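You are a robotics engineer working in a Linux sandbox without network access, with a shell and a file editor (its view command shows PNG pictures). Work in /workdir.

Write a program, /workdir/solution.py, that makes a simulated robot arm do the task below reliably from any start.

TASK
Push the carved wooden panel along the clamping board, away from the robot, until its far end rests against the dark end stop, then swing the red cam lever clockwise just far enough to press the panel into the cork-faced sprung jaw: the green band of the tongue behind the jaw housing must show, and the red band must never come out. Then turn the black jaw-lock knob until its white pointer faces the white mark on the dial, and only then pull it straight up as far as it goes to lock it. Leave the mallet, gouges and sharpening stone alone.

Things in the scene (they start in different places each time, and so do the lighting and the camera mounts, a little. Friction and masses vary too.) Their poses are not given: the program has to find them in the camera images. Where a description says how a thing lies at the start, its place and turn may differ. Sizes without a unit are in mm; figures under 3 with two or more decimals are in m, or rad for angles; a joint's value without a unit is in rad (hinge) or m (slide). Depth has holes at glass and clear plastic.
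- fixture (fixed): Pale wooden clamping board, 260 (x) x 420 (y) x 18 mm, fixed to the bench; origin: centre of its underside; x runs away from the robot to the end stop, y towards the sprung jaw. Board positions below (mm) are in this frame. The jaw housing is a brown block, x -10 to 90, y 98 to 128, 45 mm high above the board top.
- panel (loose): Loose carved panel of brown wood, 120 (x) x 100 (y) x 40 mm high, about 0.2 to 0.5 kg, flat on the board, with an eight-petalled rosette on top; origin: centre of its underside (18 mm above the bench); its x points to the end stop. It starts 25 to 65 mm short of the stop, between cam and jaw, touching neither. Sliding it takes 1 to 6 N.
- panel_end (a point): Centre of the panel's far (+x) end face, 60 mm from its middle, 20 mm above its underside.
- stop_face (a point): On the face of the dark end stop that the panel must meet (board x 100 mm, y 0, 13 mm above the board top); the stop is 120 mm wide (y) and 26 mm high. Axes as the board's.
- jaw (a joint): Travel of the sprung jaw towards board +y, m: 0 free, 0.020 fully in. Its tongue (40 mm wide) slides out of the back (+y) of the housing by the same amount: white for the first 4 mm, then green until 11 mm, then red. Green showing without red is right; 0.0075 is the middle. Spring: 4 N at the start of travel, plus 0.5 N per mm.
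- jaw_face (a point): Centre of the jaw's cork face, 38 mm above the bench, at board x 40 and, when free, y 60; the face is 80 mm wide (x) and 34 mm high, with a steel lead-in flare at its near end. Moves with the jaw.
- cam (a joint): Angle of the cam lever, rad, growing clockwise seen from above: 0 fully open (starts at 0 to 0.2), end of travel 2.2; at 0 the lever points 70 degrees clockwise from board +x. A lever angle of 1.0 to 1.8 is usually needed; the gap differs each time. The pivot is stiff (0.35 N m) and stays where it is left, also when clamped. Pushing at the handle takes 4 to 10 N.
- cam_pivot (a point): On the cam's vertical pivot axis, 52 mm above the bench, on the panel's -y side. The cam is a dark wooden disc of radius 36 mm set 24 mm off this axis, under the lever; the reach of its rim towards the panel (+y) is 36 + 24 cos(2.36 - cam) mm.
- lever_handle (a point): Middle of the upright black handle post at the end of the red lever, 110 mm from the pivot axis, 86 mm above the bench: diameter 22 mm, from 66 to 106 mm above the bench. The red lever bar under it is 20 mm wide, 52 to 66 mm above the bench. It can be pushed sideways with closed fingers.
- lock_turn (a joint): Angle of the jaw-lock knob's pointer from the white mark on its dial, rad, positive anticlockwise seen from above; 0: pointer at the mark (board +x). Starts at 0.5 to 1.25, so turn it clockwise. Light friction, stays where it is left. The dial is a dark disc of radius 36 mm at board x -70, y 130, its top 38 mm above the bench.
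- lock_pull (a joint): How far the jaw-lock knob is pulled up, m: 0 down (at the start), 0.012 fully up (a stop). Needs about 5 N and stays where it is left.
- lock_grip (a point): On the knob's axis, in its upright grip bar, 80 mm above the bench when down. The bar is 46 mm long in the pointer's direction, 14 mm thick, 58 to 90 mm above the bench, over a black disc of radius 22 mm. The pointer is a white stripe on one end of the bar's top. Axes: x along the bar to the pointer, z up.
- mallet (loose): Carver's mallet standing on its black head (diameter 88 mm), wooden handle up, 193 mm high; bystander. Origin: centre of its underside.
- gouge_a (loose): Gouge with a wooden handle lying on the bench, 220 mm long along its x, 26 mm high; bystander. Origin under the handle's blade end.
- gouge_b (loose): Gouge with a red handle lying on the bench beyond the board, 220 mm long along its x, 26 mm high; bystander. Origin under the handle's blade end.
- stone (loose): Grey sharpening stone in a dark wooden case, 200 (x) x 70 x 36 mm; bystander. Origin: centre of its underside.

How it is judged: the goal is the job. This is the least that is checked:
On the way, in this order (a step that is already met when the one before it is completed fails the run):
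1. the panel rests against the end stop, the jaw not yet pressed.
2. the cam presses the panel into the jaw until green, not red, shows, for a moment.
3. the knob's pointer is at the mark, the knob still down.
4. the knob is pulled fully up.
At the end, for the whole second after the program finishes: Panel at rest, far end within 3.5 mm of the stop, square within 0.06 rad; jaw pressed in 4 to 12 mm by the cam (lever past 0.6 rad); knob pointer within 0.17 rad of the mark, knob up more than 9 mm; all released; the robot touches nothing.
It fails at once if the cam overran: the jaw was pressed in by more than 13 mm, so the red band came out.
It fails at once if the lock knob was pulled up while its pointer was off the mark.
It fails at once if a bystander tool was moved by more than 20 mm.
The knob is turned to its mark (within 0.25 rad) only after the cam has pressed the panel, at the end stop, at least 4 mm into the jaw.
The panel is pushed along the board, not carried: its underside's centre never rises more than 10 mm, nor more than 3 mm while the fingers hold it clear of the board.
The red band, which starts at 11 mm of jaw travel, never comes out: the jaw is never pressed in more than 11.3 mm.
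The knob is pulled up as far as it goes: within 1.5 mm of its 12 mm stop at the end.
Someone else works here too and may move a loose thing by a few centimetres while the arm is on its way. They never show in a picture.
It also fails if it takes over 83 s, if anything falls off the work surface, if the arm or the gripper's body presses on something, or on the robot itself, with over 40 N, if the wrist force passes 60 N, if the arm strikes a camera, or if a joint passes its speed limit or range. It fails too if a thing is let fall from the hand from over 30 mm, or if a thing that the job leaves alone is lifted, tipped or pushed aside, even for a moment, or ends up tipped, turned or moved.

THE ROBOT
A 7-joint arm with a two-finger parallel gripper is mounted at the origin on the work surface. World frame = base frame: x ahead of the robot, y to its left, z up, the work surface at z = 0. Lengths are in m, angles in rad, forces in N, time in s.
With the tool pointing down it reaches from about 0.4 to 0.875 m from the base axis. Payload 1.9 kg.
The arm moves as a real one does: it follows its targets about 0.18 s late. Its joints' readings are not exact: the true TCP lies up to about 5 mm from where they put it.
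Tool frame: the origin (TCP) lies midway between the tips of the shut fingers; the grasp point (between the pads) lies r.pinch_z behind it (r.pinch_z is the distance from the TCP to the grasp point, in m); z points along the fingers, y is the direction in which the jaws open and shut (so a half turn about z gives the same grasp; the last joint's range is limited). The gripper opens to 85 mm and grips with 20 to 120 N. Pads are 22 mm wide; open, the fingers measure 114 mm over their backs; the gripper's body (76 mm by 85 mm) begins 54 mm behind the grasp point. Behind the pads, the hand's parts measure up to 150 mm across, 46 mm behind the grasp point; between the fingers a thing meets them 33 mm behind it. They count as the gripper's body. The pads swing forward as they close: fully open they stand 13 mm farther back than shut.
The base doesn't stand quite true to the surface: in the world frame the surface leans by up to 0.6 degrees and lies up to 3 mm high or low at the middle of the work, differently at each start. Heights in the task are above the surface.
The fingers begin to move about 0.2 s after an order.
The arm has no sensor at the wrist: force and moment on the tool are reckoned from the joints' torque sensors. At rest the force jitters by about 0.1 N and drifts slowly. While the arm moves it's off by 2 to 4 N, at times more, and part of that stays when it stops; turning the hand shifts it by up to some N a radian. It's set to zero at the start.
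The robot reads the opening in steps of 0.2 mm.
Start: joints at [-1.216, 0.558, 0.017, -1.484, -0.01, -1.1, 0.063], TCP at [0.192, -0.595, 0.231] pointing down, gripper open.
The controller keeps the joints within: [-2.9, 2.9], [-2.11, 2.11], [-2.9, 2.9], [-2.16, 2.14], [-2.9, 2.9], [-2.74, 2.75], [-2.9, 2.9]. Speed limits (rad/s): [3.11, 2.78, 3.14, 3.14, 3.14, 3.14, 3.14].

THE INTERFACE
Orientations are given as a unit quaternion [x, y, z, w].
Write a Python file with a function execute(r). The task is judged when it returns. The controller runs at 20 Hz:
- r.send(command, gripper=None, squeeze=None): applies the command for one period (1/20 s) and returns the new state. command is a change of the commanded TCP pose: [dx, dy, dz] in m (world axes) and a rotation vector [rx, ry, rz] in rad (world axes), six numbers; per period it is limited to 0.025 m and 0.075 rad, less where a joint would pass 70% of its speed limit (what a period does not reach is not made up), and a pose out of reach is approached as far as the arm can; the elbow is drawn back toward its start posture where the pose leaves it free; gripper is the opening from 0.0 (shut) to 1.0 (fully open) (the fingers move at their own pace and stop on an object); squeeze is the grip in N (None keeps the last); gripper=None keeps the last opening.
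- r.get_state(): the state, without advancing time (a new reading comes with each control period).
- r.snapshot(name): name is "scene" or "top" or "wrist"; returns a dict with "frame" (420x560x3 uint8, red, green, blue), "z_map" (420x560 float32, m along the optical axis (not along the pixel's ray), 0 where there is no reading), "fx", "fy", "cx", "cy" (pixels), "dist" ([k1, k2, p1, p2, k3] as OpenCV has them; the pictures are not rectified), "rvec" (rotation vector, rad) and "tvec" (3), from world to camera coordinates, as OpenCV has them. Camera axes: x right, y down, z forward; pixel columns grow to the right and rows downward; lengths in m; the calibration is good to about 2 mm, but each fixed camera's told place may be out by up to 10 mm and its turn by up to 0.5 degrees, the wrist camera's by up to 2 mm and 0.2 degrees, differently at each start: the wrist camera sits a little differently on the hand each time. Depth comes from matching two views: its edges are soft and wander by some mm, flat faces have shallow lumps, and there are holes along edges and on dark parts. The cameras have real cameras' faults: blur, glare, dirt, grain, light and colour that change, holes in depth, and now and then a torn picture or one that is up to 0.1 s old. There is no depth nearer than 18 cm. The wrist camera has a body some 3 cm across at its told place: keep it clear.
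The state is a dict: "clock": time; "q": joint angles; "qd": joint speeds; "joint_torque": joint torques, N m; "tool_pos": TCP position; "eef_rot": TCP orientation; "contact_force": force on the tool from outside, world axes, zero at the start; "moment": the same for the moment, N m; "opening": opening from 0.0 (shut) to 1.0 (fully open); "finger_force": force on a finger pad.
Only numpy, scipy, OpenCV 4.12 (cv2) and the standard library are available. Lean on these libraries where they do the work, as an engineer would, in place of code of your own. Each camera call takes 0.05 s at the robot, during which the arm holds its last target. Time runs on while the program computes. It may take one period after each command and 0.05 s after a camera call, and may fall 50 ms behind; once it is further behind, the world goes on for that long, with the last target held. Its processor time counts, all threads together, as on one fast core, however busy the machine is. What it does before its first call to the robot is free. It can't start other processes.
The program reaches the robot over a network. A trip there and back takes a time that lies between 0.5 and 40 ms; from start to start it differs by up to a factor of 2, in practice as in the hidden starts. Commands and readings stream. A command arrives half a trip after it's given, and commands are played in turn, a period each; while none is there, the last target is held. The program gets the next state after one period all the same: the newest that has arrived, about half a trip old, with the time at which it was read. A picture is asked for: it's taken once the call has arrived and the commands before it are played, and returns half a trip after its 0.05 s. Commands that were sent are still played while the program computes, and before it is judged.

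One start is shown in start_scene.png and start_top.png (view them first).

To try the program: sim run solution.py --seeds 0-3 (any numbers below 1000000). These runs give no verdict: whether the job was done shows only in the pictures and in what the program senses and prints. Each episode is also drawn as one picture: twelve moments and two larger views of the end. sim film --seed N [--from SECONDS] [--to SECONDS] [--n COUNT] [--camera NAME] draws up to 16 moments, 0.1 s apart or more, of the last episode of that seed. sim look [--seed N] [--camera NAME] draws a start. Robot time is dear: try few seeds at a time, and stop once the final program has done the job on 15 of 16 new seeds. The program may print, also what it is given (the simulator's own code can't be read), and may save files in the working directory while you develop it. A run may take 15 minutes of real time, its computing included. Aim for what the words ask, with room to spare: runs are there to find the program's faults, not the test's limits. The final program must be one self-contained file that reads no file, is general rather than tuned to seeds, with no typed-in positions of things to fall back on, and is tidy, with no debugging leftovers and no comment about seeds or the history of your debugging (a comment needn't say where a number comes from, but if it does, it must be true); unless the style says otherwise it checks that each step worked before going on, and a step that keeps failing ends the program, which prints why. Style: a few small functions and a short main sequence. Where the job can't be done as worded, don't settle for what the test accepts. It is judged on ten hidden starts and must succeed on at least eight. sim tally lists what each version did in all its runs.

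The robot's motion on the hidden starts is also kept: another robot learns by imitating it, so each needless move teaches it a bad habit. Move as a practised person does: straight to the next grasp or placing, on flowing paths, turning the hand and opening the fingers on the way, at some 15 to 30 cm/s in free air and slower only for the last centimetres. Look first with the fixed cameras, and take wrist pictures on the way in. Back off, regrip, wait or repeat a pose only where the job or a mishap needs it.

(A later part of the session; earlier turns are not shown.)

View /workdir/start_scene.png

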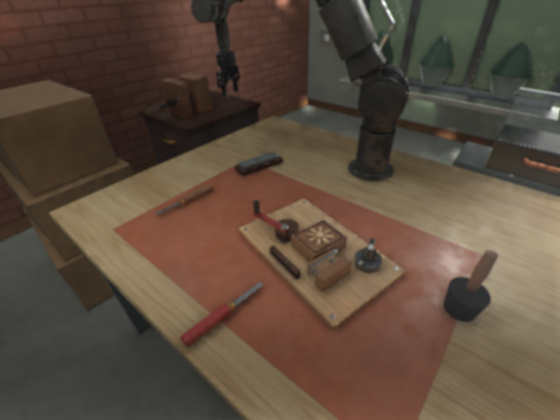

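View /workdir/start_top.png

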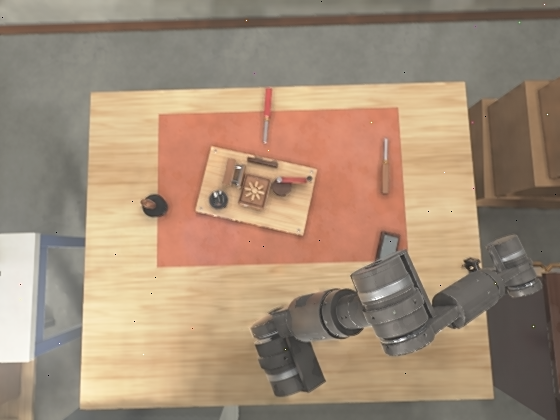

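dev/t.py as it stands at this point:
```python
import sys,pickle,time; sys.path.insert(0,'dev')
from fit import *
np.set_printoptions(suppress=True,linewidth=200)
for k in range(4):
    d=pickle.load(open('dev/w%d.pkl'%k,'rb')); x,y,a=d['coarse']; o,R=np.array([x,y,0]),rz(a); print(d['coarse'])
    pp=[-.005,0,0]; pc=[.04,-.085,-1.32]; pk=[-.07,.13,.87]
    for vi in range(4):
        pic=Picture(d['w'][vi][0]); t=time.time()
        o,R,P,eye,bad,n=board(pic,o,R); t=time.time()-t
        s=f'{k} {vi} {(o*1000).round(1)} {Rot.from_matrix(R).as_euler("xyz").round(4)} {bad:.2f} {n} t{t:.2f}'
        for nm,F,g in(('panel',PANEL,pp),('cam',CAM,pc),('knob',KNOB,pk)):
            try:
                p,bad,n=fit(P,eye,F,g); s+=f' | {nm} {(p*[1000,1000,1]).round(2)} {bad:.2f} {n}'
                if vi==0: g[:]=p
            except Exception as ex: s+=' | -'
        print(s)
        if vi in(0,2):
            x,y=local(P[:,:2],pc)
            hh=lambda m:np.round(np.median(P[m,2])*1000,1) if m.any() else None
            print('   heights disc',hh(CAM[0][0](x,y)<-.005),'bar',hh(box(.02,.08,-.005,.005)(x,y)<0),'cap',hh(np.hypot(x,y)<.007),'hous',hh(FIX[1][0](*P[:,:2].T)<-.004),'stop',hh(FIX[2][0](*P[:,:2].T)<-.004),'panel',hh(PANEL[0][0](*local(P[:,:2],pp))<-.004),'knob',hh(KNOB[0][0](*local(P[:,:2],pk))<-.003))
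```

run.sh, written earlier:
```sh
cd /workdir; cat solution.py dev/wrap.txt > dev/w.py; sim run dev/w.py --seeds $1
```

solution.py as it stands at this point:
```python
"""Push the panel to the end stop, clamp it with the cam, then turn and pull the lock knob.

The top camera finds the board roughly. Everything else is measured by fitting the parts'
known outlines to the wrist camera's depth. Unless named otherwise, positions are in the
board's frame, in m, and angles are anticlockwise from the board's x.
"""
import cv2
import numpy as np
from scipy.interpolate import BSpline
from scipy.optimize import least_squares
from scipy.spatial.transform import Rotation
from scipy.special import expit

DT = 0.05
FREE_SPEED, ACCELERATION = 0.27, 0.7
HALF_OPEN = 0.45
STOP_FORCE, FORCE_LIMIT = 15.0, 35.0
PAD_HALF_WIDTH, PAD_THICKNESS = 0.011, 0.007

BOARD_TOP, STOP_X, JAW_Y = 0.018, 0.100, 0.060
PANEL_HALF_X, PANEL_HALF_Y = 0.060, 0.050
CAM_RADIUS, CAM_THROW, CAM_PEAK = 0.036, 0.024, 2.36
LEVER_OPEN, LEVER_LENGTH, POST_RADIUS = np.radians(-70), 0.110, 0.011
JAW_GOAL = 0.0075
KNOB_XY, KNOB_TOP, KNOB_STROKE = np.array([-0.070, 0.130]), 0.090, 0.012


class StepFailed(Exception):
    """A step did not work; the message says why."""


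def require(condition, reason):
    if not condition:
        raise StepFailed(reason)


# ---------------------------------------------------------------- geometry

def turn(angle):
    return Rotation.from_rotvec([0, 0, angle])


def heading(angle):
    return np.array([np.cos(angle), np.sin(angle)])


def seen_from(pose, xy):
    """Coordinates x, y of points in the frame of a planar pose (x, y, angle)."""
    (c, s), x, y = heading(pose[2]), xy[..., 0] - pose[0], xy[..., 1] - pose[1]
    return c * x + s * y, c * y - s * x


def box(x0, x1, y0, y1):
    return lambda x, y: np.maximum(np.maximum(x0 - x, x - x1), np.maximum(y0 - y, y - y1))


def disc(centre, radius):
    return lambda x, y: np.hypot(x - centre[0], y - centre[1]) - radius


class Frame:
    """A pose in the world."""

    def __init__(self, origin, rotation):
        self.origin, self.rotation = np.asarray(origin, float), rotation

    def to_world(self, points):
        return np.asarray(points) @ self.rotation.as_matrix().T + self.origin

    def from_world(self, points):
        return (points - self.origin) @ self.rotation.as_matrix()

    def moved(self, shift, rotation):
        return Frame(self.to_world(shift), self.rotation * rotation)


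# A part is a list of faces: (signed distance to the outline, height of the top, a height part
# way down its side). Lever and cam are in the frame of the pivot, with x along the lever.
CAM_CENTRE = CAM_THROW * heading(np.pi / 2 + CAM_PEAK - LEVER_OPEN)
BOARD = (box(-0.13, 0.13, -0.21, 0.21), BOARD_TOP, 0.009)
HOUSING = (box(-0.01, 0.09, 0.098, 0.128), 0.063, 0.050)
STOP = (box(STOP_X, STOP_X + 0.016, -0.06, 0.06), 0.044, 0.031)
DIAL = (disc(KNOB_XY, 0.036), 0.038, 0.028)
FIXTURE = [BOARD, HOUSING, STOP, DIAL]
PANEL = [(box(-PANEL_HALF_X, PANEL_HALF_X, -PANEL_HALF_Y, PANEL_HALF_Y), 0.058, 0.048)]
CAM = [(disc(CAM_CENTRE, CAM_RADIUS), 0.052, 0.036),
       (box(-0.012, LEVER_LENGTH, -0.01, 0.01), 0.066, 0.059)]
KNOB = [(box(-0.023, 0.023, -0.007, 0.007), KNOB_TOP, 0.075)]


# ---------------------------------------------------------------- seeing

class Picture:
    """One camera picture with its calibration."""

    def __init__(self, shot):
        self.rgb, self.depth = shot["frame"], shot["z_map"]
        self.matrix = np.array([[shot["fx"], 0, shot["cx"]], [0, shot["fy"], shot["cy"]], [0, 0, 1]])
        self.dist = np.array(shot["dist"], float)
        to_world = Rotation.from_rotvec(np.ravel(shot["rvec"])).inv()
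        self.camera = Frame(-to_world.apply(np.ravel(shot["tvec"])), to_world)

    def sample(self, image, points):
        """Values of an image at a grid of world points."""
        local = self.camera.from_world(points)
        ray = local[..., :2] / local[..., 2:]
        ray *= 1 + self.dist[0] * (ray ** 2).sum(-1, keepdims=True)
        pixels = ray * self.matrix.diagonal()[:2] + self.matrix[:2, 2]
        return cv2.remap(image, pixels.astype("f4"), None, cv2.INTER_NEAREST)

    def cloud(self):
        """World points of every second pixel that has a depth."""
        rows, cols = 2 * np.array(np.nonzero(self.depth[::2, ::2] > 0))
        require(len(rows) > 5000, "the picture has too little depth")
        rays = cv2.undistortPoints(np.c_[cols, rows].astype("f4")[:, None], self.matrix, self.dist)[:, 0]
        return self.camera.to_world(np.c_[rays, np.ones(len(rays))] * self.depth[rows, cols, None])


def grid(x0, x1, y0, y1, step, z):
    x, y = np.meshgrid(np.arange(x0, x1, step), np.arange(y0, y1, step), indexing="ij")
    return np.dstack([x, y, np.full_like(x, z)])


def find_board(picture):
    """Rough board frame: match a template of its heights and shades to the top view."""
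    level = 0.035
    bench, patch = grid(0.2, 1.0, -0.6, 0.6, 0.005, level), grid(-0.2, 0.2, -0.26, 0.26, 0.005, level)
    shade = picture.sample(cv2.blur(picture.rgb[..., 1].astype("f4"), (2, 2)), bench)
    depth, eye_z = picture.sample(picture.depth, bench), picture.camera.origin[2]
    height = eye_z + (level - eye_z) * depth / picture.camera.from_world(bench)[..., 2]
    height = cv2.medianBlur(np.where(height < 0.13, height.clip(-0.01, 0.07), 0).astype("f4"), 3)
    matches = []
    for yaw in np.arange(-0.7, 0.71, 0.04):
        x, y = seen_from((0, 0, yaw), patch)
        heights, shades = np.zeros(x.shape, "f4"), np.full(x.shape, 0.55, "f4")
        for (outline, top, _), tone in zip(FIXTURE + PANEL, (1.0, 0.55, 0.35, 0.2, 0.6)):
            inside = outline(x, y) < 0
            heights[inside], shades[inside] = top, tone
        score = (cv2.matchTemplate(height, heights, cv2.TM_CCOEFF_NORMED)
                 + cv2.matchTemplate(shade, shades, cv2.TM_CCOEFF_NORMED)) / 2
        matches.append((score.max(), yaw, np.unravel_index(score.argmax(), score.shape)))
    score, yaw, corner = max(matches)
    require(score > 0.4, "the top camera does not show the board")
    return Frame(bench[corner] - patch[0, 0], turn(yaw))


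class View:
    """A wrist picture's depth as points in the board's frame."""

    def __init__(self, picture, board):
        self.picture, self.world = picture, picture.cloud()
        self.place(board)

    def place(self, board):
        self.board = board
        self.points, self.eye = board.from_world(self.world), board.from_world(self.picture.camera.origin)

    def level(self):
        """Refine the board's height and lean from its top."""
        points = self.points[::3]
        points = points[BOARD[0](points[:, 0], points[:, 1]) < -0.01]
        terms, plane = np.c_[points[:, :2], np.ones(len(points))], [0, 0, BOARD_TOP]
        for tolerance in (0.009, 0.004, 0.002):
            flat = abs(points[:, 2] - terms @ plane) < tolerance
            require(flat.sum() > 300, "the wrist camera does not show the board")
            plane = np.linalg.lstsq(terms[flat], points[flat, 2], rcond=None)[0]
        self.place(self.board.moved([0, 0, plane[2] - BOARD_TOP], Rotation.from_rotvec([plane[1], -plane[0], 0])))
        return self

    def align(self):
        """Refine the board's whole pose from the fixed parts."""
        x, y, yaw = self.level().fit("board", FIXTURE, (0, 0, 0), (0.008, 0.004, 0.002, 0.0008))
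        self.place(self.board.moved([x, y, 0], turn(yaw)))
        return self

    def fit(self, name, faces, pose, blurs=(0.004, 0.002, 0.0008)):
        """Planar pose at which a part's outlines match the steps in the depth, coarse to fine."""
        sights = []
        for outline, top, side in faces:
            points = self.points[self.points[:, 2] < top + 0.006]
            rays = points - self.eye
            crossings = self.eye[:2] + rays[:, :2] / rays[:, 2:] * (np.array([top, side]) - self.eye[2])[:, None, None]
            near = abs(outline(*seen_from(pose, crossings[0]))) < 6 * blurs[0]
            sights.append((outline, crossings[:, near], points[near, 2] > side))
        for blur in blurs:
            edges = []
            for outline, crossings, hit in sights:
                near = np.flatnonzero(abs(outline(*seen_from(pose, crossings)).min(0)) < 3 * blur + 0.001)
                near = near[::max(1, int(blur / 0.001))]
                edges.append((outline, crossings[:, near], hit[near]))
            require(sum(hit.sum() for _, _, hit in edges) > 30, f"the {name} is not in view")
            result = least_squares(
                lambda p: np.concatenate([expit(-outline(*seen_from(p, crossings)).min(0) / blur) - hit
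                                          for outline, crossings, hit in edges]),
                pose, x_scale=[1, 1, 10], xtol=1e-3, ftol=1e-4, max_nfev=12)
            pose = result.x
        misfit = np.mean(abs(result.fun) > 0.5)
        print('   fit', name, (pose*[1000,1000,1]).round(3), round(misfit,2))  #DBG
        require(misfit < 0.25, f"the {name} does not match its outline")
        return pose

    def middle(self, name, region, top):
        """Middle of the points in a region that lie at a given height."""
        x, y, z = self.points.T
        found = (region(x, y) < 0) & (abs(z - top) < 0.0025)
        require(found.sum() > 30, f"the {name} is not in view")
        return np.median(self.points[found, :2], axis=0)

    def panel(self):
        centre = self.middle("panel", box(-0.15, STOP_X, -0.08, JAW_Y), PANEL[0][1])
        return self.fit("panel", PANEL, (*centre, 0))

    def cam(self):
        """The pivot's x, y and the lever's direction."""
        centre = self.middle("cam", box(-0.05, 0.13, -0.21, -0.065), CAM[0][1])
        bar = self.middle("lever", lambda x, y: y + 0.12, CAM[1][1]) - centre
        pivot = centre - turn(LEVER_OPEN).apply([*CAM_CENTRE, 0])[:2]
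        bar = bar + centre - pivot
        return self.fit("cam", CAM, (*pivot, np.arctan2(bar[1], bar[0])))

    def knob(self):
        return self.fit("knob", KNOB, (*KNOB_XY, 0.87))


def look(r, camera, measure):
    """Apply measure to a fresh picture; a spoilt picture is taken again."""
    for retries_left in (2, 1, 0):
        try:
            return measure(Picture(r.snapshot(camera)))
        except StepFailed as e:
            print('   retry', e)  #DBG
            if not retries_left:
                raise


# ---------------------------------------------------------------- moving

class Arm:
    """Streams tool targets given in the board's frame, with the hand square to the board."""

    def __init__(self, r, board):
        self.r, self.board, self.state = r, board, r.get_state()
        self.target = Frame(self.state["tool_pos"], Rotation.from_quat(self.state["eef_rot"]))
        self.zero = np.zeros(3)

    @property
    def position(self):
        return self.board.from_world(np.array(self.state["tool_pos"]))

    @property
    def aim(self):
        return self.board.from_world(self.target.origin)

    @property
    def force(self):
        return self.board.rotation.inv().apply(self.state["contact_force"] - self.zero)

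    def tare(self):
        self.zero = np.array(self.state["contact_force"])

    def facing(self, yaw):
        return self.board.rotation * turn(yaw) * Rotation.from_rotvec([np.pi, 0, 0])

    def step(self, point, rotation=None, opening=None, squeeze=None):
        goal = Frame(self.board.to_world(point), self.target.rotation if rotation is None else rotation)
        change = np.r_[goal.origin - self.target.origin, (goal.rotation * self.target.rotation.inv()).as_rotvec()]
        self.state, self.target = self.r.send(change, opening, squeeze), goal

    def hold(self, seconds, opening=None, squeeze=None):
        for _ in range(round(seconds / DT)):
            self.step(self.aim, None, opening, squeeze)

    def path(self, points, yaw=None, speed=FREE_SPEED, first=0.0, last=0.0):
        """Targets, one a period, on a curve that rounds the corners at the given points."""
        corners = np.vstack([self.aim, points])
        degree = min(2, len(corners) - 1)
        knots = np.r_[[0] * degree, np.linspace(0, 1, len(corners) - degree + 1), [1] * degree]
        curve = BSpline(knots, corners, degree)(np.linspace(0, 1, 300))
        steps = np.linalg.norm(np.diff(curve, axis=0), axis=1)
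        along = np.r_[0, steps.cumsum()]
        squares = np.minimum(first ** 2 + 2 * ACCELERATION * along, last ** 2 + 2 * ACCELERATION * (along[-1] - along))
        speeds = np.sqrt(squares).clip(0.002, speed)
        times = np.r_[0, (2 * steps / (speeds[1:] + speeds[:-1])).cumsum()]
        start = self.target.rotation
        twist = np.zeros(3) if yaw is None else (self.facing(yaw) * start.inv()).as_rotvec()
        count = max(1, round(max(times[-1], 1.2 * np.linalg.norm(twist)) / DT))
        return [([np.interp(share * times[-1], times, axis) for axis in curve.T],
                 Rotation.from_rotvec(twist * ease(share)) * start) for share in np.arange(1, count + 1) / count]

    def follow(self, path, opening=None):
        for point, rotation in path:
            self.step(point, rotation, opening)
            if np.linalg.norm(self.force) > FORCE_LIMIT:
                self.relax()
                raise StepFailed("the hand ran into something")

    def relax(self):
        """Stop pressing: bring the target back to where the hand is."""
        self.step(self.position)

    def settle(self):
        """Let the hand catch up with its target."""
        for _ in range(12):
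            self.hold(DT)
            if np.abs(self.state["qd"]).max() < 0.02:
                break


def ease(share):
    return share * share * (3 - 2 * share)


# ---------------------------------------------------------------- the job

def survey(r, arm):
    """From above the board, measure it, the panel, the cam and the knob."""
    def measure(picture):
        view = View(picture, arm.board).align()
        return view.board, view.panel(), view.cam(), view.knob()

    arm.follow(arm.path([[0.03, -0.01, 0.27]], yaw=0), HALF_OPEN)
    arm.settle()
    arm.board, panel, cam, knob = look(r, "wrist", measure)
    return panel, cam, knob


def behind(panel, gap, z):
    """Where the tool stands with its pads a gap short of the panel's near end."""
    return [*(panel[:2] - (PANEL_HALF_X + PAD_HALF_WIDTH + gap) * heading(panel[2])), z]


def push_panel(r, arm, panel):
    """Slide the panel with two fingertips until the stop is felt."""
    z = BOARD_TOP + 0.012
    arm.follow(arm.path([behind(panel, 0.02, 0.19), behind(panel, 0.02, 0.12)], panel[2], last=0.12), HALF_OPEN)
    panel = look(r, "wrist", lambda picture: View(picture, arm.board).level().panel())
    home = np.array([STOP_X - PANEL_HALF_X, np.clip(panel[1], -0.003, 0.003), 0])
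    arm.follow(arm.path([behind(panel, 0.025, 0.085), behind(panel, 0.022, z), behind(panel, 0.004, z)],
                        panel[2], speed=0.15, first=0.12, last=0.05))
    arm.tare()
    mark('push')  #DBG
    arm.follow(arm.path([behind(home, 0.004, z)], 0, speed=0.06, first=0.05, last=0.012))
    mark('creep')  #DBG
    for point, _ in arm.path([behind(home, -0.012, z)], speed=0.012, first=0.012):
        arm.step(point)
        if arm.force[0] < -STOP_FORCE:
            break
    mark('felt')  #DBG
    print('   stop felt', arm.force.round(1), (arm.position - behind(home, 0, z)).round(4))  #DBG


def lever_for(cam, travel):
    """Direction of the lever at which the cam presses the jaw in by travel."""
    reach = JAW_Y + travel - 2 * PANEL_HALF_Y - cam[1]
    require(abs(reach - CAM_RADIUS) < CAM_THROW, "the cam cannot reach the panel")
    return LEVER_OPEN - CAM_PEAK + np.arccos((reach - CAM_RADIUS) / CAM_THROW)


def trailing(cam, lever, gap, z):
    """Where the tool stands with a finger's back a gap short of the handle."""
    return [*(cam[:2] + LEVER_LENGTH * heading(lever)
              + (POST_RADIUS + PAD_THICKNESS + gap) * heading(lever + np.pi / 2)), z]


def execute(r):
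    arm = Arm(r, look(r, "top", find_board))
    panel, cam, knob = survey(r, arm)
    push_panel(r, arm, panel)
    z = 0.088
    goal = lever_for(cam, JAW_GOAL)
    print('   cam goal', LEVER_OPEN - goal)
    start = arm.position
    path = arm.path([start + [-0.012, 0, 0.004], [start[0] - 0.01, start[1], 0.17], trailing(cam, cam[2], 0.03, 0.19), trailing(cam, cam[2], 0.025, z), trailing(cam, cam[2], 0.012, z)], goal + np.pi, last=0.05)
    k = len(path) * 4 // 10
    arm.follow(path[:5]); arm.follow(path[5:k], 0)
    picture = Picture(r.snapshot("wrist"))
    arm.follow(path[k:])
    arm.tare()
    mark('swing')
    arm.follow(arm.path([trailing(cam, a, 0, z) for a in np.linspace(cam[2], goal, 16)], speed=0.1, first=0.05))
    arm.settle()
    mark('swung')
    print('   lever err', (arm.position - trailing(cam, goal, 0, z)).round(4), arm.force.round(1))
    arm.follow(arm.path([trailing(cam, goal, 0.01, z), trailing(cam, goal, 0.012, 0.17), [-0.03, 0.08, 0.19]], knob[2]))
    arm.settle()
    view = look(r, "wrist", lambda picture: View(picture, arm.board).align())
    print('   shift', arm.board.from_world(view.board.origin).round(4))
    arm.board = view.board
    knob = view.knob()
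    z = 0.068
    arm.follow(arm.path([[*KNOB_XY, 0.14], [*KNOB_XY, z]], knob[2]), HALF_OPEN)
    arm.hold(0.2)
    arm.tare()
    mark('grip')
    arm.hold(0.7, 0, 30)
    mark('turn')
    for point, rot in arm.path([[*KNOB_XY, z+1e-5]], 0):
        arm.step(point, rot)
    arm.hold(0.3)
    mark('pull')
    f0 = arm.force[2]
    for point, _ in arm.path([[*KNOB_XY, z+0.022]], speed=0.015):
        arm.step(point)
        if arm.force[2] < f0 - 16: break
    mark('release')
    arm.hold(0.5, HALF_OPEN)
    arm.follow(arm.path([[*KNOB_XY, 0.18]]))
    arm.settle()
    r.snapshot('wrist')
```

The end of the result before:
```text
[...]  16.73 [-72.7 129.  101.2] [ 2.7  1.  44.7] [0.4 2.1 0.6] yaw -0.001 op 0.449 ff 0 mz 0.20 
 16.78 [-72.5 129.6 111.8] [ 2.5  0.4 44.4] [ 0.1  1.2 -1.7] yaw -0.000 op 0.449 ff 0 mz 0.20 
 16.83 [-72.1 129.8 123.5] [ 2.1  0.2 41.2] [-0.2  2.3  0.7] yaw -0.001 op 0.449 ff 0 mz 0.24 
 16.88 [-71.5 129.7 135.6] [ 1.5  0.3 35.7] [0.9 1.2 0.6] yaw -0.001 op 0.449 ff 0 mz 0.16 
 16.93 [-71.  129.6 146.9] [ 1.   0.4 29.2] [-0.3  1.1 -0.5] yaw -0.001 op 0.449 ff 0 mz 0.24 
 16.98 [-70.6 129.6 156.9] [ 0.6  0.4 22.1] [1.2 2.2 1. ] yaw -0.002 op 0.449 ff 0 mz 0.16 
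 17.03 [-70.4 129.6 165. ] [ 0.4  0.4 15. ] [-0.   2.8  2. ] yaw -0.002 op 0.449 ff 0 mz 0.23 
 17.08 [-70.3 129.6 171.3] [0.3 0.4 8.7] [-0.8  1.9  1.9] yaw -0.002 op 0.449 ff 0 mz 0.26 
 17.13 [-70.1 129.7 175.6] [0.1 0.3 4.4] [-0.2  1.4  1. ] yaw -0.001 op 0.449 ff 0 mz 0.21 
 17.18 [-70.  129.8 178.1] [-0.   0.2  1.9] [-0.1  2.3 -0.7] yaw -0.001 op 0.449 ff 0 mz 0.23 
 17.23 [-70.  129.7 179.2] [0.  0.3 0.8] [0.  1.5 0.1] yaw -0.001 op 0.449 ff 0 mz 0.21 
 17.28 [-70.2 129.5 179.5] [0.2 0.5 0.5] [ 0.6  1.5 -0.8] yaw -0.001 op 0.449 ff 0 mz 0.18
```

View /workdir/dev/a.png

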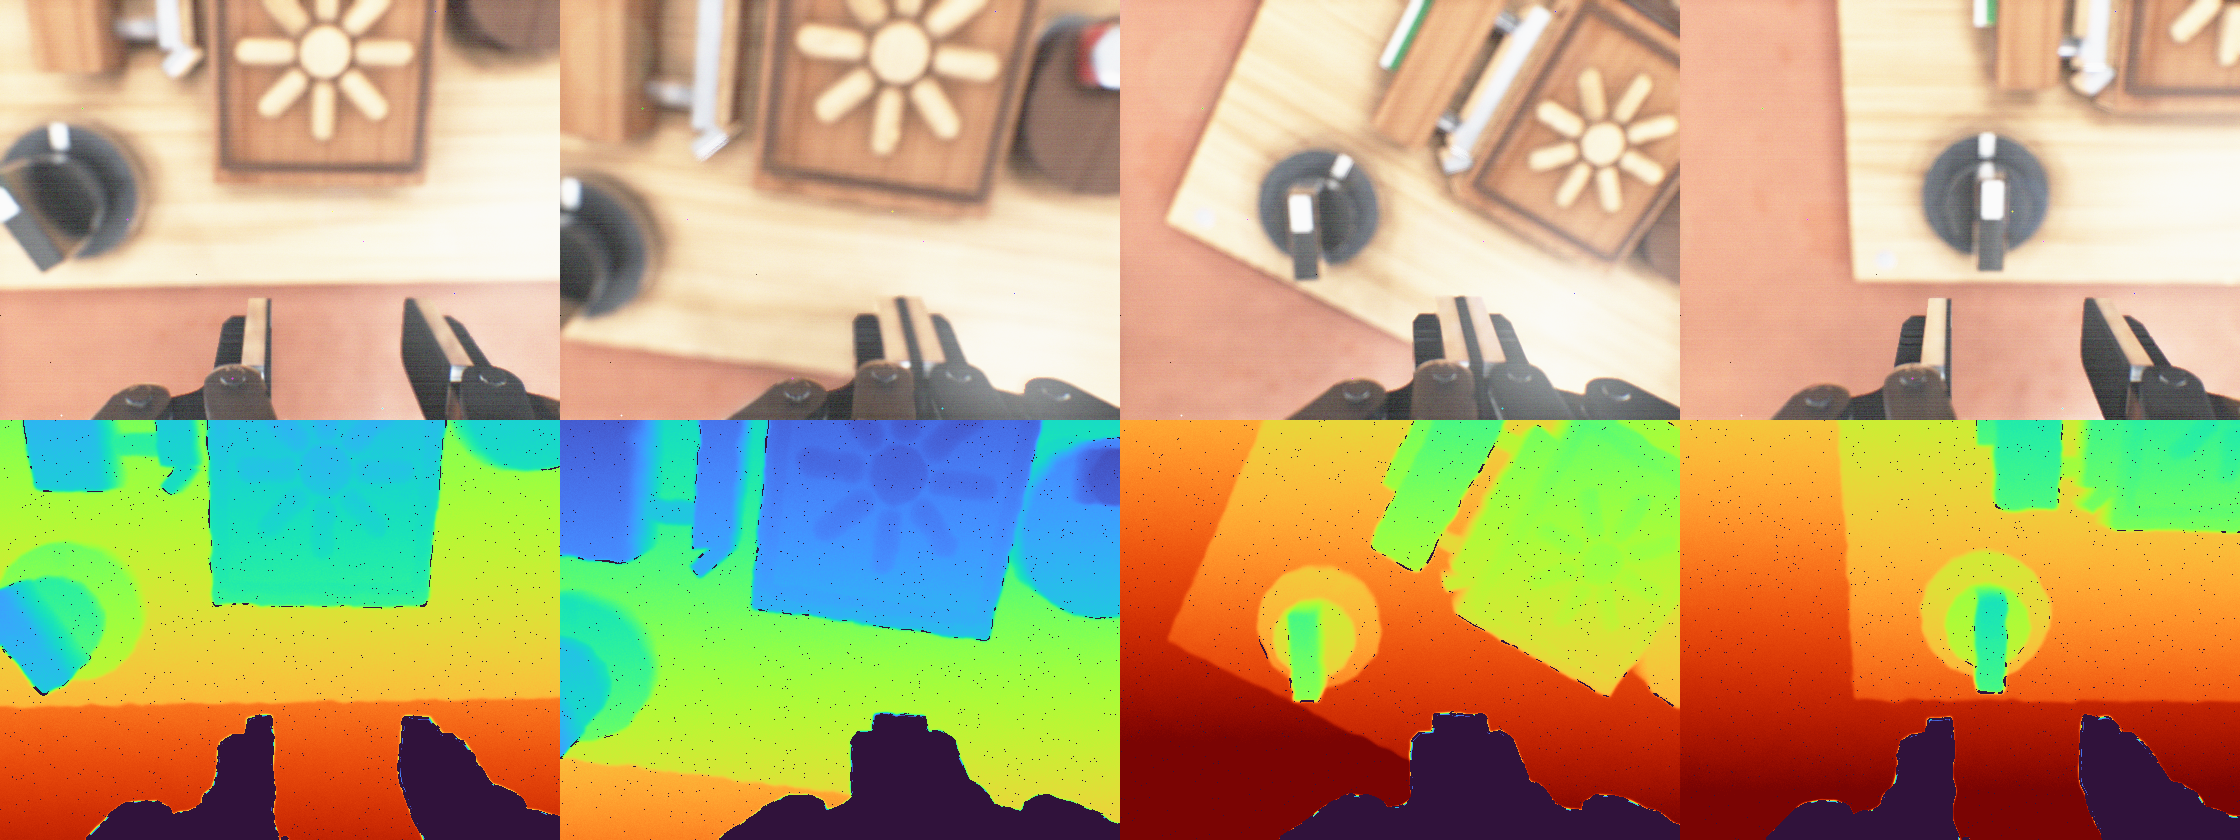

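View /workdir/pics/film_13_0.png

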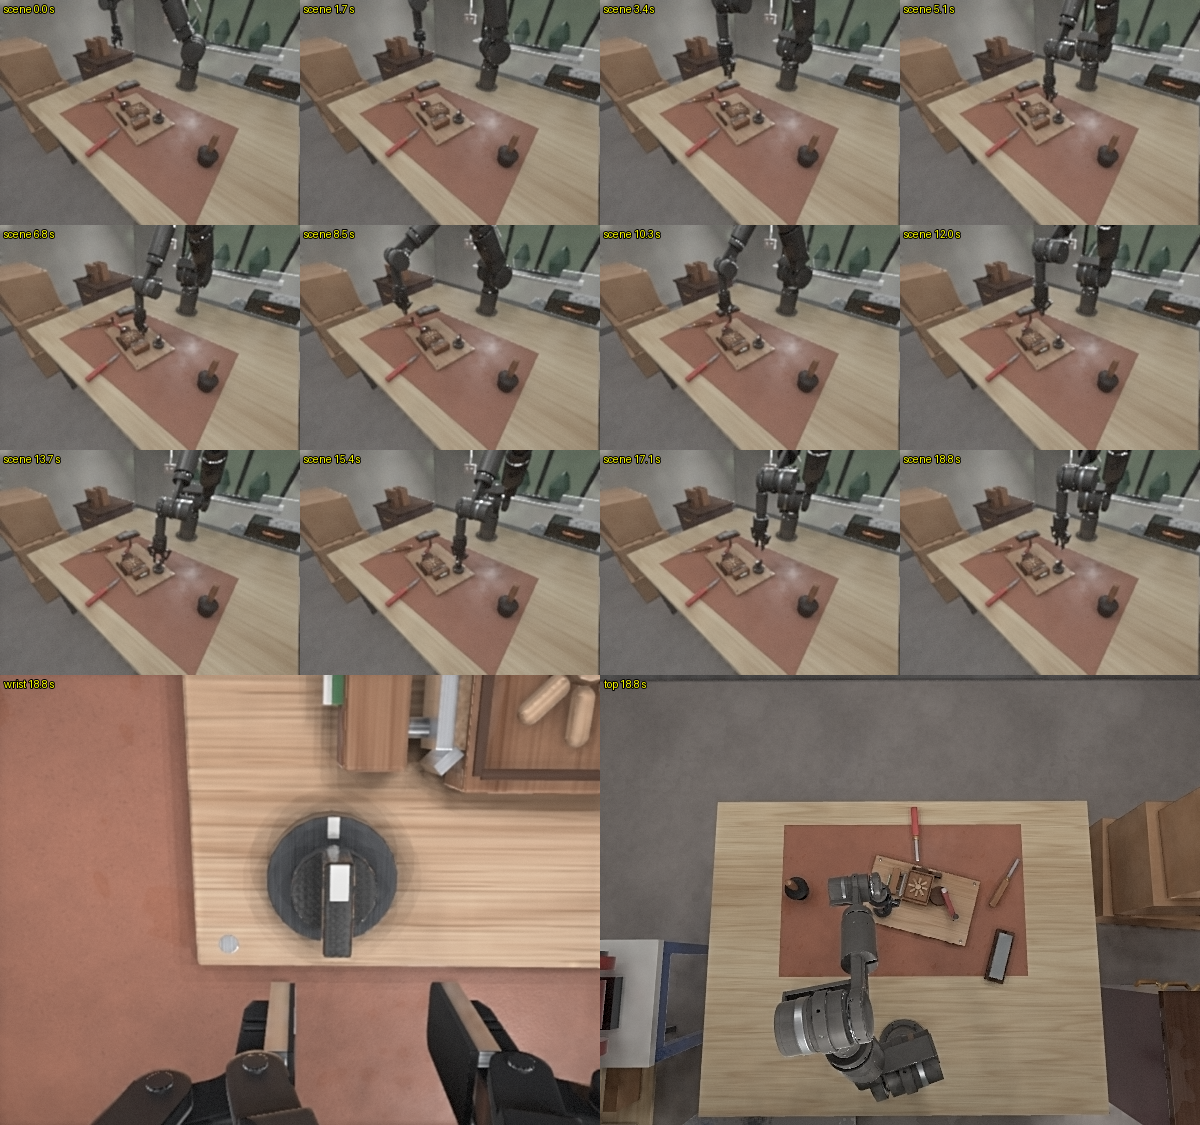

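```bash
cd /workdir; cat > dev/t.py <<'E'
import sys,pickle,time; sys.path.insert(0,'.')
from solution import *
np.set_printoptions(suppress=True,linewidth=200)
L=pickle.load(open('dev/L5561.pkl','rb')); out=[]
for n,i,c in L['p'][1:]:
    b=L['s'][min(i,len(L['s'])-1)]['board']; B=Frame(b[0],Rotation.from_quat(b[1]))
    t=time.process_time();v=View(Picture(c),B); t1=time.process_time(); v.align(); print(i,t1-t,time.process_time()-t1,B.from_world(v.board.origin).round(4))
    x,y,z=v.points.T
    m=(abs(x-.035)<.012)
    print([ (yy,round(np.median(z[k])*1000,1)) for yy in range(52,144,2) if (k:=m&(abs(y*1000-yy)<1)).any()])
    m=(abs(x+.07)<.004)&(abs(y-.13)<.004)&(z>.08); print('knob',np.median(z[m]) if m.any() else 0)
    G=grid(-.03,.11,.04,.16,.0002,.05)[::-1,::-1]
    out.append(v.picture.sample(v.picture.rgb,v.board.to_world(G))[...,::-1])
cv2.imwrite('dev/a.png',np.hstack([out[0],out[3],out[4]]))
E
python3 dev/t.py
```

View /workdir/dev/a.png

```text
   fit board [0.001 0.    0.   ] 0.09
67 0.012418334000000142 0.0774329509999998 [ 0.  0. -0.]
[(52, np.float64(49.1)), (54, np.float64(37.2)), (56, np.float64(27.8)), (58, np.float64(19.9)), (60, np.float64(35.0)), (62, np.float64(54.9)), (64, np.float64(55.1)), (66, np.float64(55.3)), (68, np.float64(55.2)), (70, np.float64(55.1)), (72, np.float64(54.4)), (74, np.float64(49.6)), (76, np.float64(45.1)), (78, np.float64(33.4)), (80, np.float64(27.5)), (82, np.float64(21.2)), (84, np.float64(18.4)), (86, np.float64(18.2)), (88, np.float64(18.2)), (90, np.float64(18.5)), (92, np.float64(18.3)), (94, np.float64(17.7)), (96, np.float64(18.2)), (98, np.float64(43.2)), (100, np.float64(62.1)), (102, np.float64(63.0)), (104, np.float64(63.2)), (106, np.float64(63.4)), (108, np.float64(63.4)), (110, np.float64(63.5)), (112, np.float64(63.0)), (114, np.float64(63.2)), (116, np.float64(63.3)), (118, np.float64(62.6)), (120, np.float64(63.1)), (122, np.float64(62.9)), (124, np.float64(63.3)), (126, np.float64(62.5)), (128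, np.float64(58.4)), (130, np.float64(51.9)), (132, np.float64(47.7)), (136, np.float64(39.9)), (138, np.float64(34.9)), (140, np.float64(27.1)), (142, np.float64(24.6))]
knob 0.09001326142401754
   fit board [ 0.002 -1.926 -0.001] 0.08
87 0.010744614000000041 0.056349441999999916 [ 0.     -0.0019  0.0008]
[]
knob 0.08994738679216065
   fit board [ 0.42  -1.613  0.   ] 0.08
144 0.008751833000000042 0.05791381299999987 [ 0.0004 -0.0016  0.0007]
[(52, np.float64(30.3)), (54, np.float64(18.9)), (56, np.float64(17.9)), (58, np.float64(17.9)), (60, np.float64(42.4)), (62, np.float64(55.0)), (64, np.float64(54.8)), (66, np.float64(55.1)), (68, np.float64(54.9)), (70, np.float64(54.9)), (72, np.float64(54.8)), (74, np.float64(51.8)), (76, np.float64(45.6)), (78, np.float64(34.5)), (80, np.float64(30.7)), (82, np.float64(22.0)), (84, np.float64(18.1)), (86, np.float64(17.8)), (88, np.float64(17.8)), (90, np.float64(17.8)), (92, np.float64(17.9)), (94, np.float64(17.8)), (96, np.float64(18.6)), (98, np.float64(42.3)), (100, np.float64(62.5)), (102, np.float64(63.1)), (104, np.float64(63.0)), (106, np.float64(63.1)), (108, np.float64(63.1)), (110, np.float64(62.9)), (112, np.float64(63.1)), (114, np.float64(63.1)), (116, np.float64(63.2)), (118, np.float64(63.2)), (120, np.float64(62.9)), (122, np.float64(62.4))]
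knob 0
   fit board [-0.004  0.002 -0.   ] 0.12
246 0.008571134000000091 0.06573290399999987 [-0.  0. -0.]
[(52, np.float64(59.3)), (54, np.float64(59.1)), (56, np.float64(59.0)), (58, np.float64(58.3)), (60, np.float64(59.5)), (62, np.float64(60.4)), (64, np.float64(60.0)), (66, np.float64(58.6)), (68, np.float64(57.2)), (70, np.float64(55.3)), (72, np.float64(54.9)), (74, np.float64(55.1)), (76, np.float64(55.1)), (78, np.float64(55.2)), (80, np.float64(55.4)), (82, np.float64(49.8)), (84, np.float64(26.8)), (86, np.float64(18.0)), (88, np.float64(18.0)), (90, np.float64(18.5)), (92, np.float64(25.4)), (94, np.float64(36.5)), (96, np.float64(48.5)), (98, np.float64(60.1)), (100, np.float64(62.8)), (102, np.float64(63.0)), (104, np.float64(63.1)), (106, np.float64(63.2)), (108, np.float64(63.1)), (110, np.float64(63.1)), (112, np.float64(63.2)), (114, np.float64(63.1)), (116, np.float64(63.1)), (118, np.float64(63.3)), (120, np.float64(63.3)), (122, np.float64(63.1)), (124, np.float64(63.3)), (126, np.float64(62.2)), (128, np.float64(56.1)), (130, np.float64(54.3)), (132, np.float64(54.2)), (134, np.float64(54.0)), (136, np.float64(48.8)), (138, np.float64(23.3)), (140, np.float64(18.3)), (142, np.float64(17.9))]
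knob 0.08997801258415722
   fit board [-0.928  0.106 -0.003] 0.09
339 0.008543793000000077 0.066013726 [-0.0009  0.0001 -0.0003]
[(52, np.float64(58.1)), (54, np.float64(58.1)), (56, np.float64(58.4)), (58, np.float64(58.5)), (60, np.float64(59.1)), (62, np.float64(60.2)), (64, np.float64(59.7)), (66, np.float64(58.0)), (68, np.float64(56.7)), (70, np.float64(55.2)), (72, np.float64(54.9)), (74, np.float64(55.4)), (76, np.float64(54.7)), (78, np.float64(54.6)), (80, np.float64(54.8)), (82, np.float64(42.1)), (84, np.float64(32.2)), (86, np.float64(17.7)), (88, np.float64(18.5)), (90, np.float64(20.2)), (92, np.float64(27.2)), (94, np.float64(37.1)), (96, np.float64(49.4)), (98, np.float64(57.8)), (100, np.float64(63.0)), (102, np.float64(63.4)), (104, np.float64(62.8)), (106, np.float64(62.8)), (108, np.float64(63.0)), (110, np.float64(62.9)), (112, np.float64(62.9)), (114, np.float64(63.3)), (116, np.float64(63.1)), (118, np.float64(63.0)), (120, np.float64(63.3)), (122, np.float64(62.9)), (124, np.float64(63.1)), (126, np.float64(62.9)), (128, np.float64(58.2)), (130, np.float64(54.4)), (132, np.float64(54.1)), (134, np.float64(54.3)), (136, np.float64(50.4)), (138, np.float64(17.9)), (140, np.float64(17.9)), (142, np.float64(17.9))]
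knob 0.0910262763531958
```

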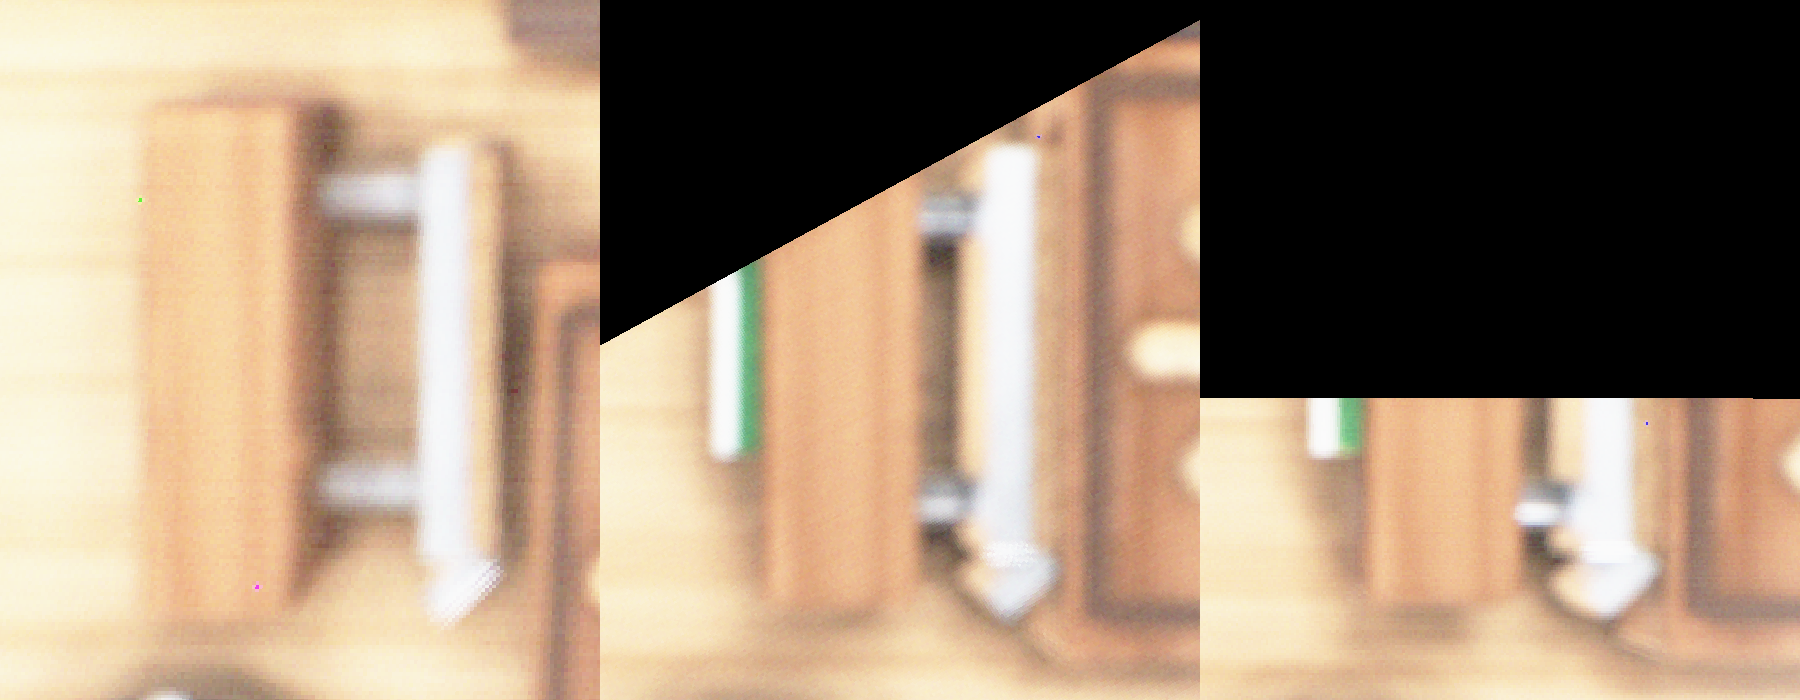

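```bash
cd /workdir; python3 - <<'E'
s=open('solution.py').read()
s=s[:s.index('    def follow(self')]
s=s.replace("PAD_HALF_WIDTH, PAD_THICKNESS = 0.011, 0.007","PAD_HALF_WIDTH, FINGER_THICKNESS = 0.011, 0.0135\nPUSH_Z, LEVER_Z, GRIP_Z, TRAVEL_Z = 0.030, 0.080, 0.067, 0.190")
s=s.replace("STOP_FORCE, FORCE_LIMIT = 15.0, 35.0\n","FORCE_LIMIT = 30.0\nATTEMPTS = 3\n")
s=s.replace("JAW_GOAL = 0.0075","JAW_LEAST, JAW_GOAL, JAW_RED = 0.005, 0.0075, 0.011")
s=s.replace("KNOB = [","JAW = [(box(0, 0.08, 0, 0.074), 0.055, 0.040), (box(0.02, 0.06, 0.1, 0.128), 0.054, 0.040)]\nKNOB = [")
s=s.replace('''    def knob(self):
        return self.fit("knob", KNOB, (*KNOB_XY, 0.87))
''','''    def jaw(self):
        """The jaw's travel, from its back and the tip of its tongue."""
        return self.fit("jaw", JAW, (0, JAW_GOAL, 0), region=box(0.01, 0.1, JAW_Y + 0.008, 0.16))[1]

    def knob(self):
        """The knob's turn from the mark, and how far it is pulled up."""
        x, y, z = self.points.T
        bar = self.points[(disc(KNOB_XY, 0.026)(x, y) < 0) & (z > KNOB_TOP - 0.004) & (z < KNOB_TOP + 0.02)]
        require(len(bar) > 40, "the knob is not in view")
        top = np.median(bar[bar[:, 2] > np.percentile(bar[:, 2], 80) - 0.002, 2])
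        spread = np.cov(bar[:, :2].T)
        angle = np.arctan2(2 * spread[0, 1], spread[0, 0] - spread[1, 1]) / 2
        angle = self.fit("knob", [(KNOB_BAR, top, top - 0.015)], (*KNOB_XY, angle), (0.002, 0.0008))[2]
        return (angle + 1) % np.pi - 1, top - KNOB_TOP
''')
s=s.replace("KNOB = [(box(-0.023, 0.023, -0.007, 0.007), KNOB_TOP, 0.075)]","KNOB_BAR = box(-0.023, 0.023, -0.007, 0.007)")
s=s.replace("blurs=(0.004, 0.002, 0.0008)):","blurs=(0.004, 0.002, 0.0008), region=box(-1, 1, -1, 1)):")
s=s.replace('''            sights.append(''','''            near &= region(*crossings[0].T) < 0
            sights.append(''')
s+='''    def follow(self, path, opening=None, until=lambda: False):
        """Play a path; stop early, and say so, when the condition is met."""
        for point, rotation in path:
            self.step(point, rotation, opening)
            if until():
                return True
            if np.linalg.norm(self.force) > FORCE_LIMIT:
                self.step(self.position)
                raise StepFailed("the hand ran into something")
        return False

    def settle(self):
        """Let the hand catch up with its target."""
        for _ in range(10):
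            self.step(self.aim)
            if np.linalg.norm(self.position - self.aim) < 0.004 and np.abs(self.state["qd"]).max() < 0.04:
                break

    def back_off(self, direction):
        """Leave a contact level, so that the fingers do not drag the thing up with them."""
        start, away = self.position, np.r_[direction, 0]
        for count in range(1, 20):
            self.step(start + min(0.004 * count, 0.012) * away)
            if (self.position - start) @ away > 0.002:
                break

    def comply(self, z, rotation=None, opening=None):
        """One period at a given height, giving way to sideways force."""
        self.step([*(self.position[:2] + 0.0001 * self.force[:2]), z], rotation, opening, 25)

    def over(self, *points):
        """Waypoints that first rise clear of the fixture if the hand is down among its parts."""
        x, y, z = self.aim
        return ([[x, y, z + 0.03], [x, y, TRAVEL_Z - 0.02]] if z < 0.12 else []) + list(points)


def ease(share):
    return share * share * (3 - 2 * share)


# ---------------------------------------------------------------- the job

def inspect(arm, measure):
    """Come to rest, refresh the board's pose from a wrist picture and measure something in it."""
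    def aligned(picture):
        view = View(picture, arm.board).align()
        return view.board, measure(view)

    arm.settle()
    arm.board, result = look(arm.r, "wrist", aligned)
    return result


def survey(arm):
    """Measure the panel, the cam and the knob's turn from above the board."""
    arm.follow(arm.path([[0.03, -0.01, 0.27]], yaw=0), HALF_OPEN)
    return inspect(arm, lambda view: (view.panel(), view.cam(), view.knob()[0]))


def behind_panel(panel, gap, z=PUSH_Z):
    """Where the tool stands with its pads a gap short of the panel's near end."""
    return [*(panel[:2] - (PANEL_HALF_X + PAD_HALF_WIDTH + gap) * heading(panel[2])), z]


def behind_handle(cam, lever, gap, z=LEVER_Z):
    """Where the tool stands with a finger's back a gap short of the lever's handle."""
    return [*(cam[:2] + LEVER_LENGTH * heading(lever)
              + (POST_RADIUS + FINGER_THICKNESS + gap) * heading(lever + np.pi / 2)), z]


def path_to_handle(arm, cam):
    """The way to just behind the handle, arriving with a finger's back towards it."""
    lever = cam[2]
    points = arm.over(behind_handle(cam, lever, 0.025, TRAVEL_Z), behind_handle(cam, lever, 0.022),
                      behind_handle(cam, lever, 0.012))
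    return arm.path(points, min(lever + np.pi, 1.45), last=0.04)


def push_panel(arm, panel):
    """Slide the panel with two fingertips. True if it was felt to meet the stop."""
    above = arm.over(behind_panel(panel, 0.02, TRAVEL_Z), behind_panel(panel, 0.02, 0.125))
    arm.follow(arm.path(above, panel[2], last=0.12), HALF_OPEN)
    panel = look(arm.r, "wrist", lambda picture: View(picture, arm.board).level().panel())
    home = np.array([STOP_X - PANEL_HALF_X, np.clip(panel[1], -0.003, 0.003), 0])
    down = [behind_panel(panel, 0.025, 0.085), behind_panel(panel, 0.022), behind_panel(panel, 0.004)]
    arm.follow(arm.path(down, panel[2], speed=0.15, first=0.12, last=0.05))
    arm.tare()
    mark('push')  #DBG
    slide = arm.path([behind_panel(home, 0.004)], 0, speed=0.05, first=0.05, last=0.012)
    felt = arm.follow(slide, until=lambda: arm.force[0] < -16)
    if not felt:
        arm.tare()
        mark('creep')  #DBG
        creep = arm.path([behind_panel(home, -0.012)], speed=0.012, first=0.012)
        felt = arm.follow(creep, until=lambda: arm.force[0] < -9)
    short = behind_panel(home, 0)[0] - arm.position[0]
    mark('felt')  #DBG
    print('   felt', felt, arm.force.round(1), round(short*1000,1))  #DBG
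    arm.back_off([-1, 0])
    return felt and abs(short) < 0.005


def seat_panel(arm, panel, cam):
    """Push the panel home, and check it in a picture taken on the way to the lever."""
    for _ in range(ATTEMPTS):
        seated = push_panel(arm, panel)
        path = iter(path_to_handle(arm, cam))
        arm.follow(path, until=lambda: arm.position[2] > 0.06)
        arm.follow(path, 0, until=lambda: arm.position[2] > 0.15)
        picture = Picture(arm.r.snapshot("wrist"))
        arm.follow(path)
        try:
            panel = View(picture, arm.board).align().panel()
            seated = STOP_X - PANEL_HALF_X - panel[0] < 0.0025 and abs(panel[2]) < 0.05
        except StepFailed as reason:
            print(f"Going by touch alone: {reason}")
        if seated:
            return
    raise StepFailed("the panel does not reach the end stop")


def lever_for(cam, travel):
    """Direction of the lever at which the cam presses the jaw in by a given travel."""
    cosine = (JAW_Y + travel - 2 * PANEL_HALF_Y - cam[1] - CAM_RADIUS) / CAM_THROW
    require(abs(cosine) < 0.98, "the cam cannot press the jaw in far enough")
    return LEVER_OPEN - CAM_PEAK + np.arccos(cosine)


def clamp(arm, cam, knob_turn):
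    """Swing the lever to the angle the geometry gives, and check the jaw on the way to the knob."""
    wanted = JAW_GOAL
    for attempt in range(ATTEMPTS):
        if attempt:
            arm.follow(path_to_handle(arm, cam))
        lever = lever_for(cam, wanted)
        arm.tare()
        mark('swing')  #DBG
        arc = [behind_handle(cam, angle, 0) for angle in np.linspace(cam[2], lever, 16)]
        arm.follow(arm.path(arc, lever + np.pi, speed=0.1, first=0.04))
        arm.settle()
        mark('swung')  #DBG
        print('   cam goal', round(LEVER_OPEN - lever,2), 'lag', round(1000*(arm.position - arm.aim)[:2] @ heading(lever + np.pi / 2),1), arm.force.round(1))  #DBG
        arm.back_off(heading(lever + np.pi / 2))
        arm.follow(arm.path(arm.over([-0.005, 0.085, TRAVEL_Z + 0.01]), knob_turn))
        travel = inspect(arm, View.jaw)
        require(travel < JAW_RED, "the cam overran: the red band is out")
        if travel > JAW_LEAST:
            return
        cam, wanted = np.r_[cam[:2], lever], wanted + min(JAW_GOAL - travel, 0.004)
    raise StepFailed("the green band does not come out")


def turn_and_pull(arm, knob_turn, raised):
    """Grip the knob's bar, turn it to the mark, pull it up to its stop and let go."""
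    arm.follow(arm.path([[*KNOB_XY, 0.14], [*KNOB_XY, 0.11], [*KNOB_XY, GRIP_Z + raised]], knob_turn), HALF_OPEN)
    arm.settle()
    arm.tare()
    mark('grip')  #DBG
    z = arm.position[2]
    for _ in range(10):
        arm.comply(z, opening=0)
    require(0.1 < arm.state["opening"] < 0.25, "the fingers missed the knob's bar")
    mark('turn')  #DBG
    count = 4 + round(1.3 * abs(knob_turn) / DT)
    for share in np.arange(1, count + 12) / count:
        arm.comply(z, arm.facing(knob_turn * (1 - ease(min(share, 1)))))
        if share >= 1 and abs(arm.yaw) < 0.03:
            break
    else:
        arm.comply(z, opening=HALF_OPEN)
        raise StepFailed("the knob does not turn to its mark")
    mark('pull')  #DBG
    top, height = z + KNOB_STROKE - raised, z
    while height < top + 0.012:
        height += DT * (0.03 if height < top else 0.012)
        arm.comply(height)
        if arm.force[2] < (-12 if arm.position[2] > top - 0.001 else -25):
            break
    mark('release')  #DBG
    z = arm.position[2]
    for _ in range(7):
        arm.comply(z, opening=HALF_OPEN)


def lock(arm, knob_turn):
    """Lock the jaw with the knob, and check the knob once the hand has risen from it."""
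    raised = 0.0
    for _ in range(ATTEMPTS):
        turn_and_pull(arm, knob_turn, raised)
        arm.follow(arm.path([[*KNOB_XY, TRAVEL_Z]]))
        knob_turn, raised = inspect(arm, View.knob)
        print('   knob', round(knob_turn,3), round(raised*1000,2))  #DBG
        if abs(knob_turn) < 0.12 and raised > KNOB_STROKE - 0.001:
            return
    raise StepFailed("the knob is not fully up at its mark")


def execute(r):
    try:
        arm = Arm(r, look(r, "top", find_board))
        panel, cam, knob_turn = survey(arm)
        seat_panel(arm, panel, cam)
        clamp(arm, cam, knob_turn)
        lock(arm, knob_turn)
        print("Done: the panel is clamped and the jaw is locked.")
    except StepFailed as reason:
        print(f"Stopped: {reason}.")
'''
s=s.replace('''    def hold(self, seconds, opening=None, squeeze=None):
        for _ in range(round(seconds / DT)):
            self.step(self.aim, None, opening, squeeze)

''','')
s=s.replace('''    @property
    def force(self):''','''    @property
    def yaw(self):
        x, y, _ = (self.board.rotation.inv() * Rotation.from_quat(self.state["eef_rot"])).apply([1, 0, 0])
        return np.arctan2(y, x)

    @property
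    def force(self):''')
open('solution.py','w').write(s)
E
sh dev/run.sh 0-2
```

```text
seed 0: ran (19.47 s, 0.07 s of it while the program computed)
  peaks (forces smoothed over 0.04 s; joint_speed as a share of its limit): {'wrist_N': 34.18, 'joint_speed': 0.4}
  printed:
       fit board [ 0.792  3.465 -0.004] 0.08
       fit panel [-3.512  3.025 -0.032] 0.08
       fit cam [ 50.163 -78.794  -1.395] 0.11
       fit knob [-69.54  129.956   0.534] 0.14
       fit panel [-3.096  1.269 -0.035] 0.05
       felt True [-11.3   5.    8.8] 0.1
       fit board [ 0.694 -1.502  0.001] 0.09
       fit panel [39.828 -2.405  0.005] 0.07
       cam goal 1.23 lag 2.5 [ 4.5  2.4 -1.2]
       fit board [-0.741 -0.547  0.001] 0.11
       fit jaw [ 0.214  7.364 -0.   ] 0.07
       fit board [0.132 0.306 0.002] 0.1
       fit knob [-70.284 130.211  -0.009] 0.06
       knob -0.009 12.45
    Done: the panel is clamped and the jaw is locked.
       log 5561
seed 1: ran (21.51 s, 0.07 s of it while the program computed)
  peaks (forces smoothed over 0.04 s; joint_speed as a share of its limit): {'wrist_N': 31.44, 'joint_speed': 0.38}
  printed:
       fit board [10.743 -9.92  -0.025] 0.15
       fit panel [-2.754  0.4    0.005] 0.12
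       fit cam [ 50.236 -81.35   -1.283] 0.14
       fit knob [-69.642 130.37    1.089] 0.12
       fit panel [-2.831 -1.159  0.006] 0.09
       felt True [-10.4   2.2   6.8] 0.6
       fit board [ 0.456 -1.073  0.005] 0.11
       fit panel [39.617 -0.396  0.007] 0.08
       cam goal 1.35 lag 3.7 [ 8.9 -4.3  1.6]
       fit board [-2.53  -0.154  0.004] 0.17
       fit jaw [1.385 5.174 0.007] 0.08
       fit board [2.469 0.644 0.003] 0.1
       fit knob [-70.838 130.259   0.003] 0.08
       knob 0.003 11.71
    Done: the panel is clamped and the jaw is locked.
       log 2840
seed 2: ran (20.75 s, 0.06 s of it while the program computed)
  peaks (forces smoothed over 0.04 s; joint_speed as a share of its limit): {'wrist_N': 38.17, 'joint_speed': 0.38}
  printed:
       fit board [-2.3    1.754 -0.007] 0.13
       fit panel [-11.903   2.127  -0.02 ] 0.09
       fit cam [ 50.074 -79.48   -1.307] 0.13
       fit knob [-69.961 129.85    1.009] 0.1
       fit panel [-12.25    0.494  -0.025] 0.08
       felt True [-10.5   2.1  11.4] -0.2
       fit board [ 1.532 -1.642  0.004] 0.1
       fit panel [39.326  1.666  0.006] 0.08
       cam goal 1.26 lag 4.2 [ 8.4 -0.9  2. ]
       fit board [-0.278 -0.09   0.003] 0.16
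       fit jaw [0.388 5.849 0.   ] 0.09
       fit board [-0.078  0.254  0.004] 0.1
       fit knob [-70.373 130.47    0.001] 0.07
       knob 0.001 12.16
    Done: the panel is clamped and the jaw is locked.
       log 2752
seed 0 drawn, picture: /workdir/pics/film_16_0.png
seed 1 drawn, picture: /workdir/pics/film_16_1.png
seed 2 drawn, picture: /workdir/pics/film_16_2.png
3 run
```

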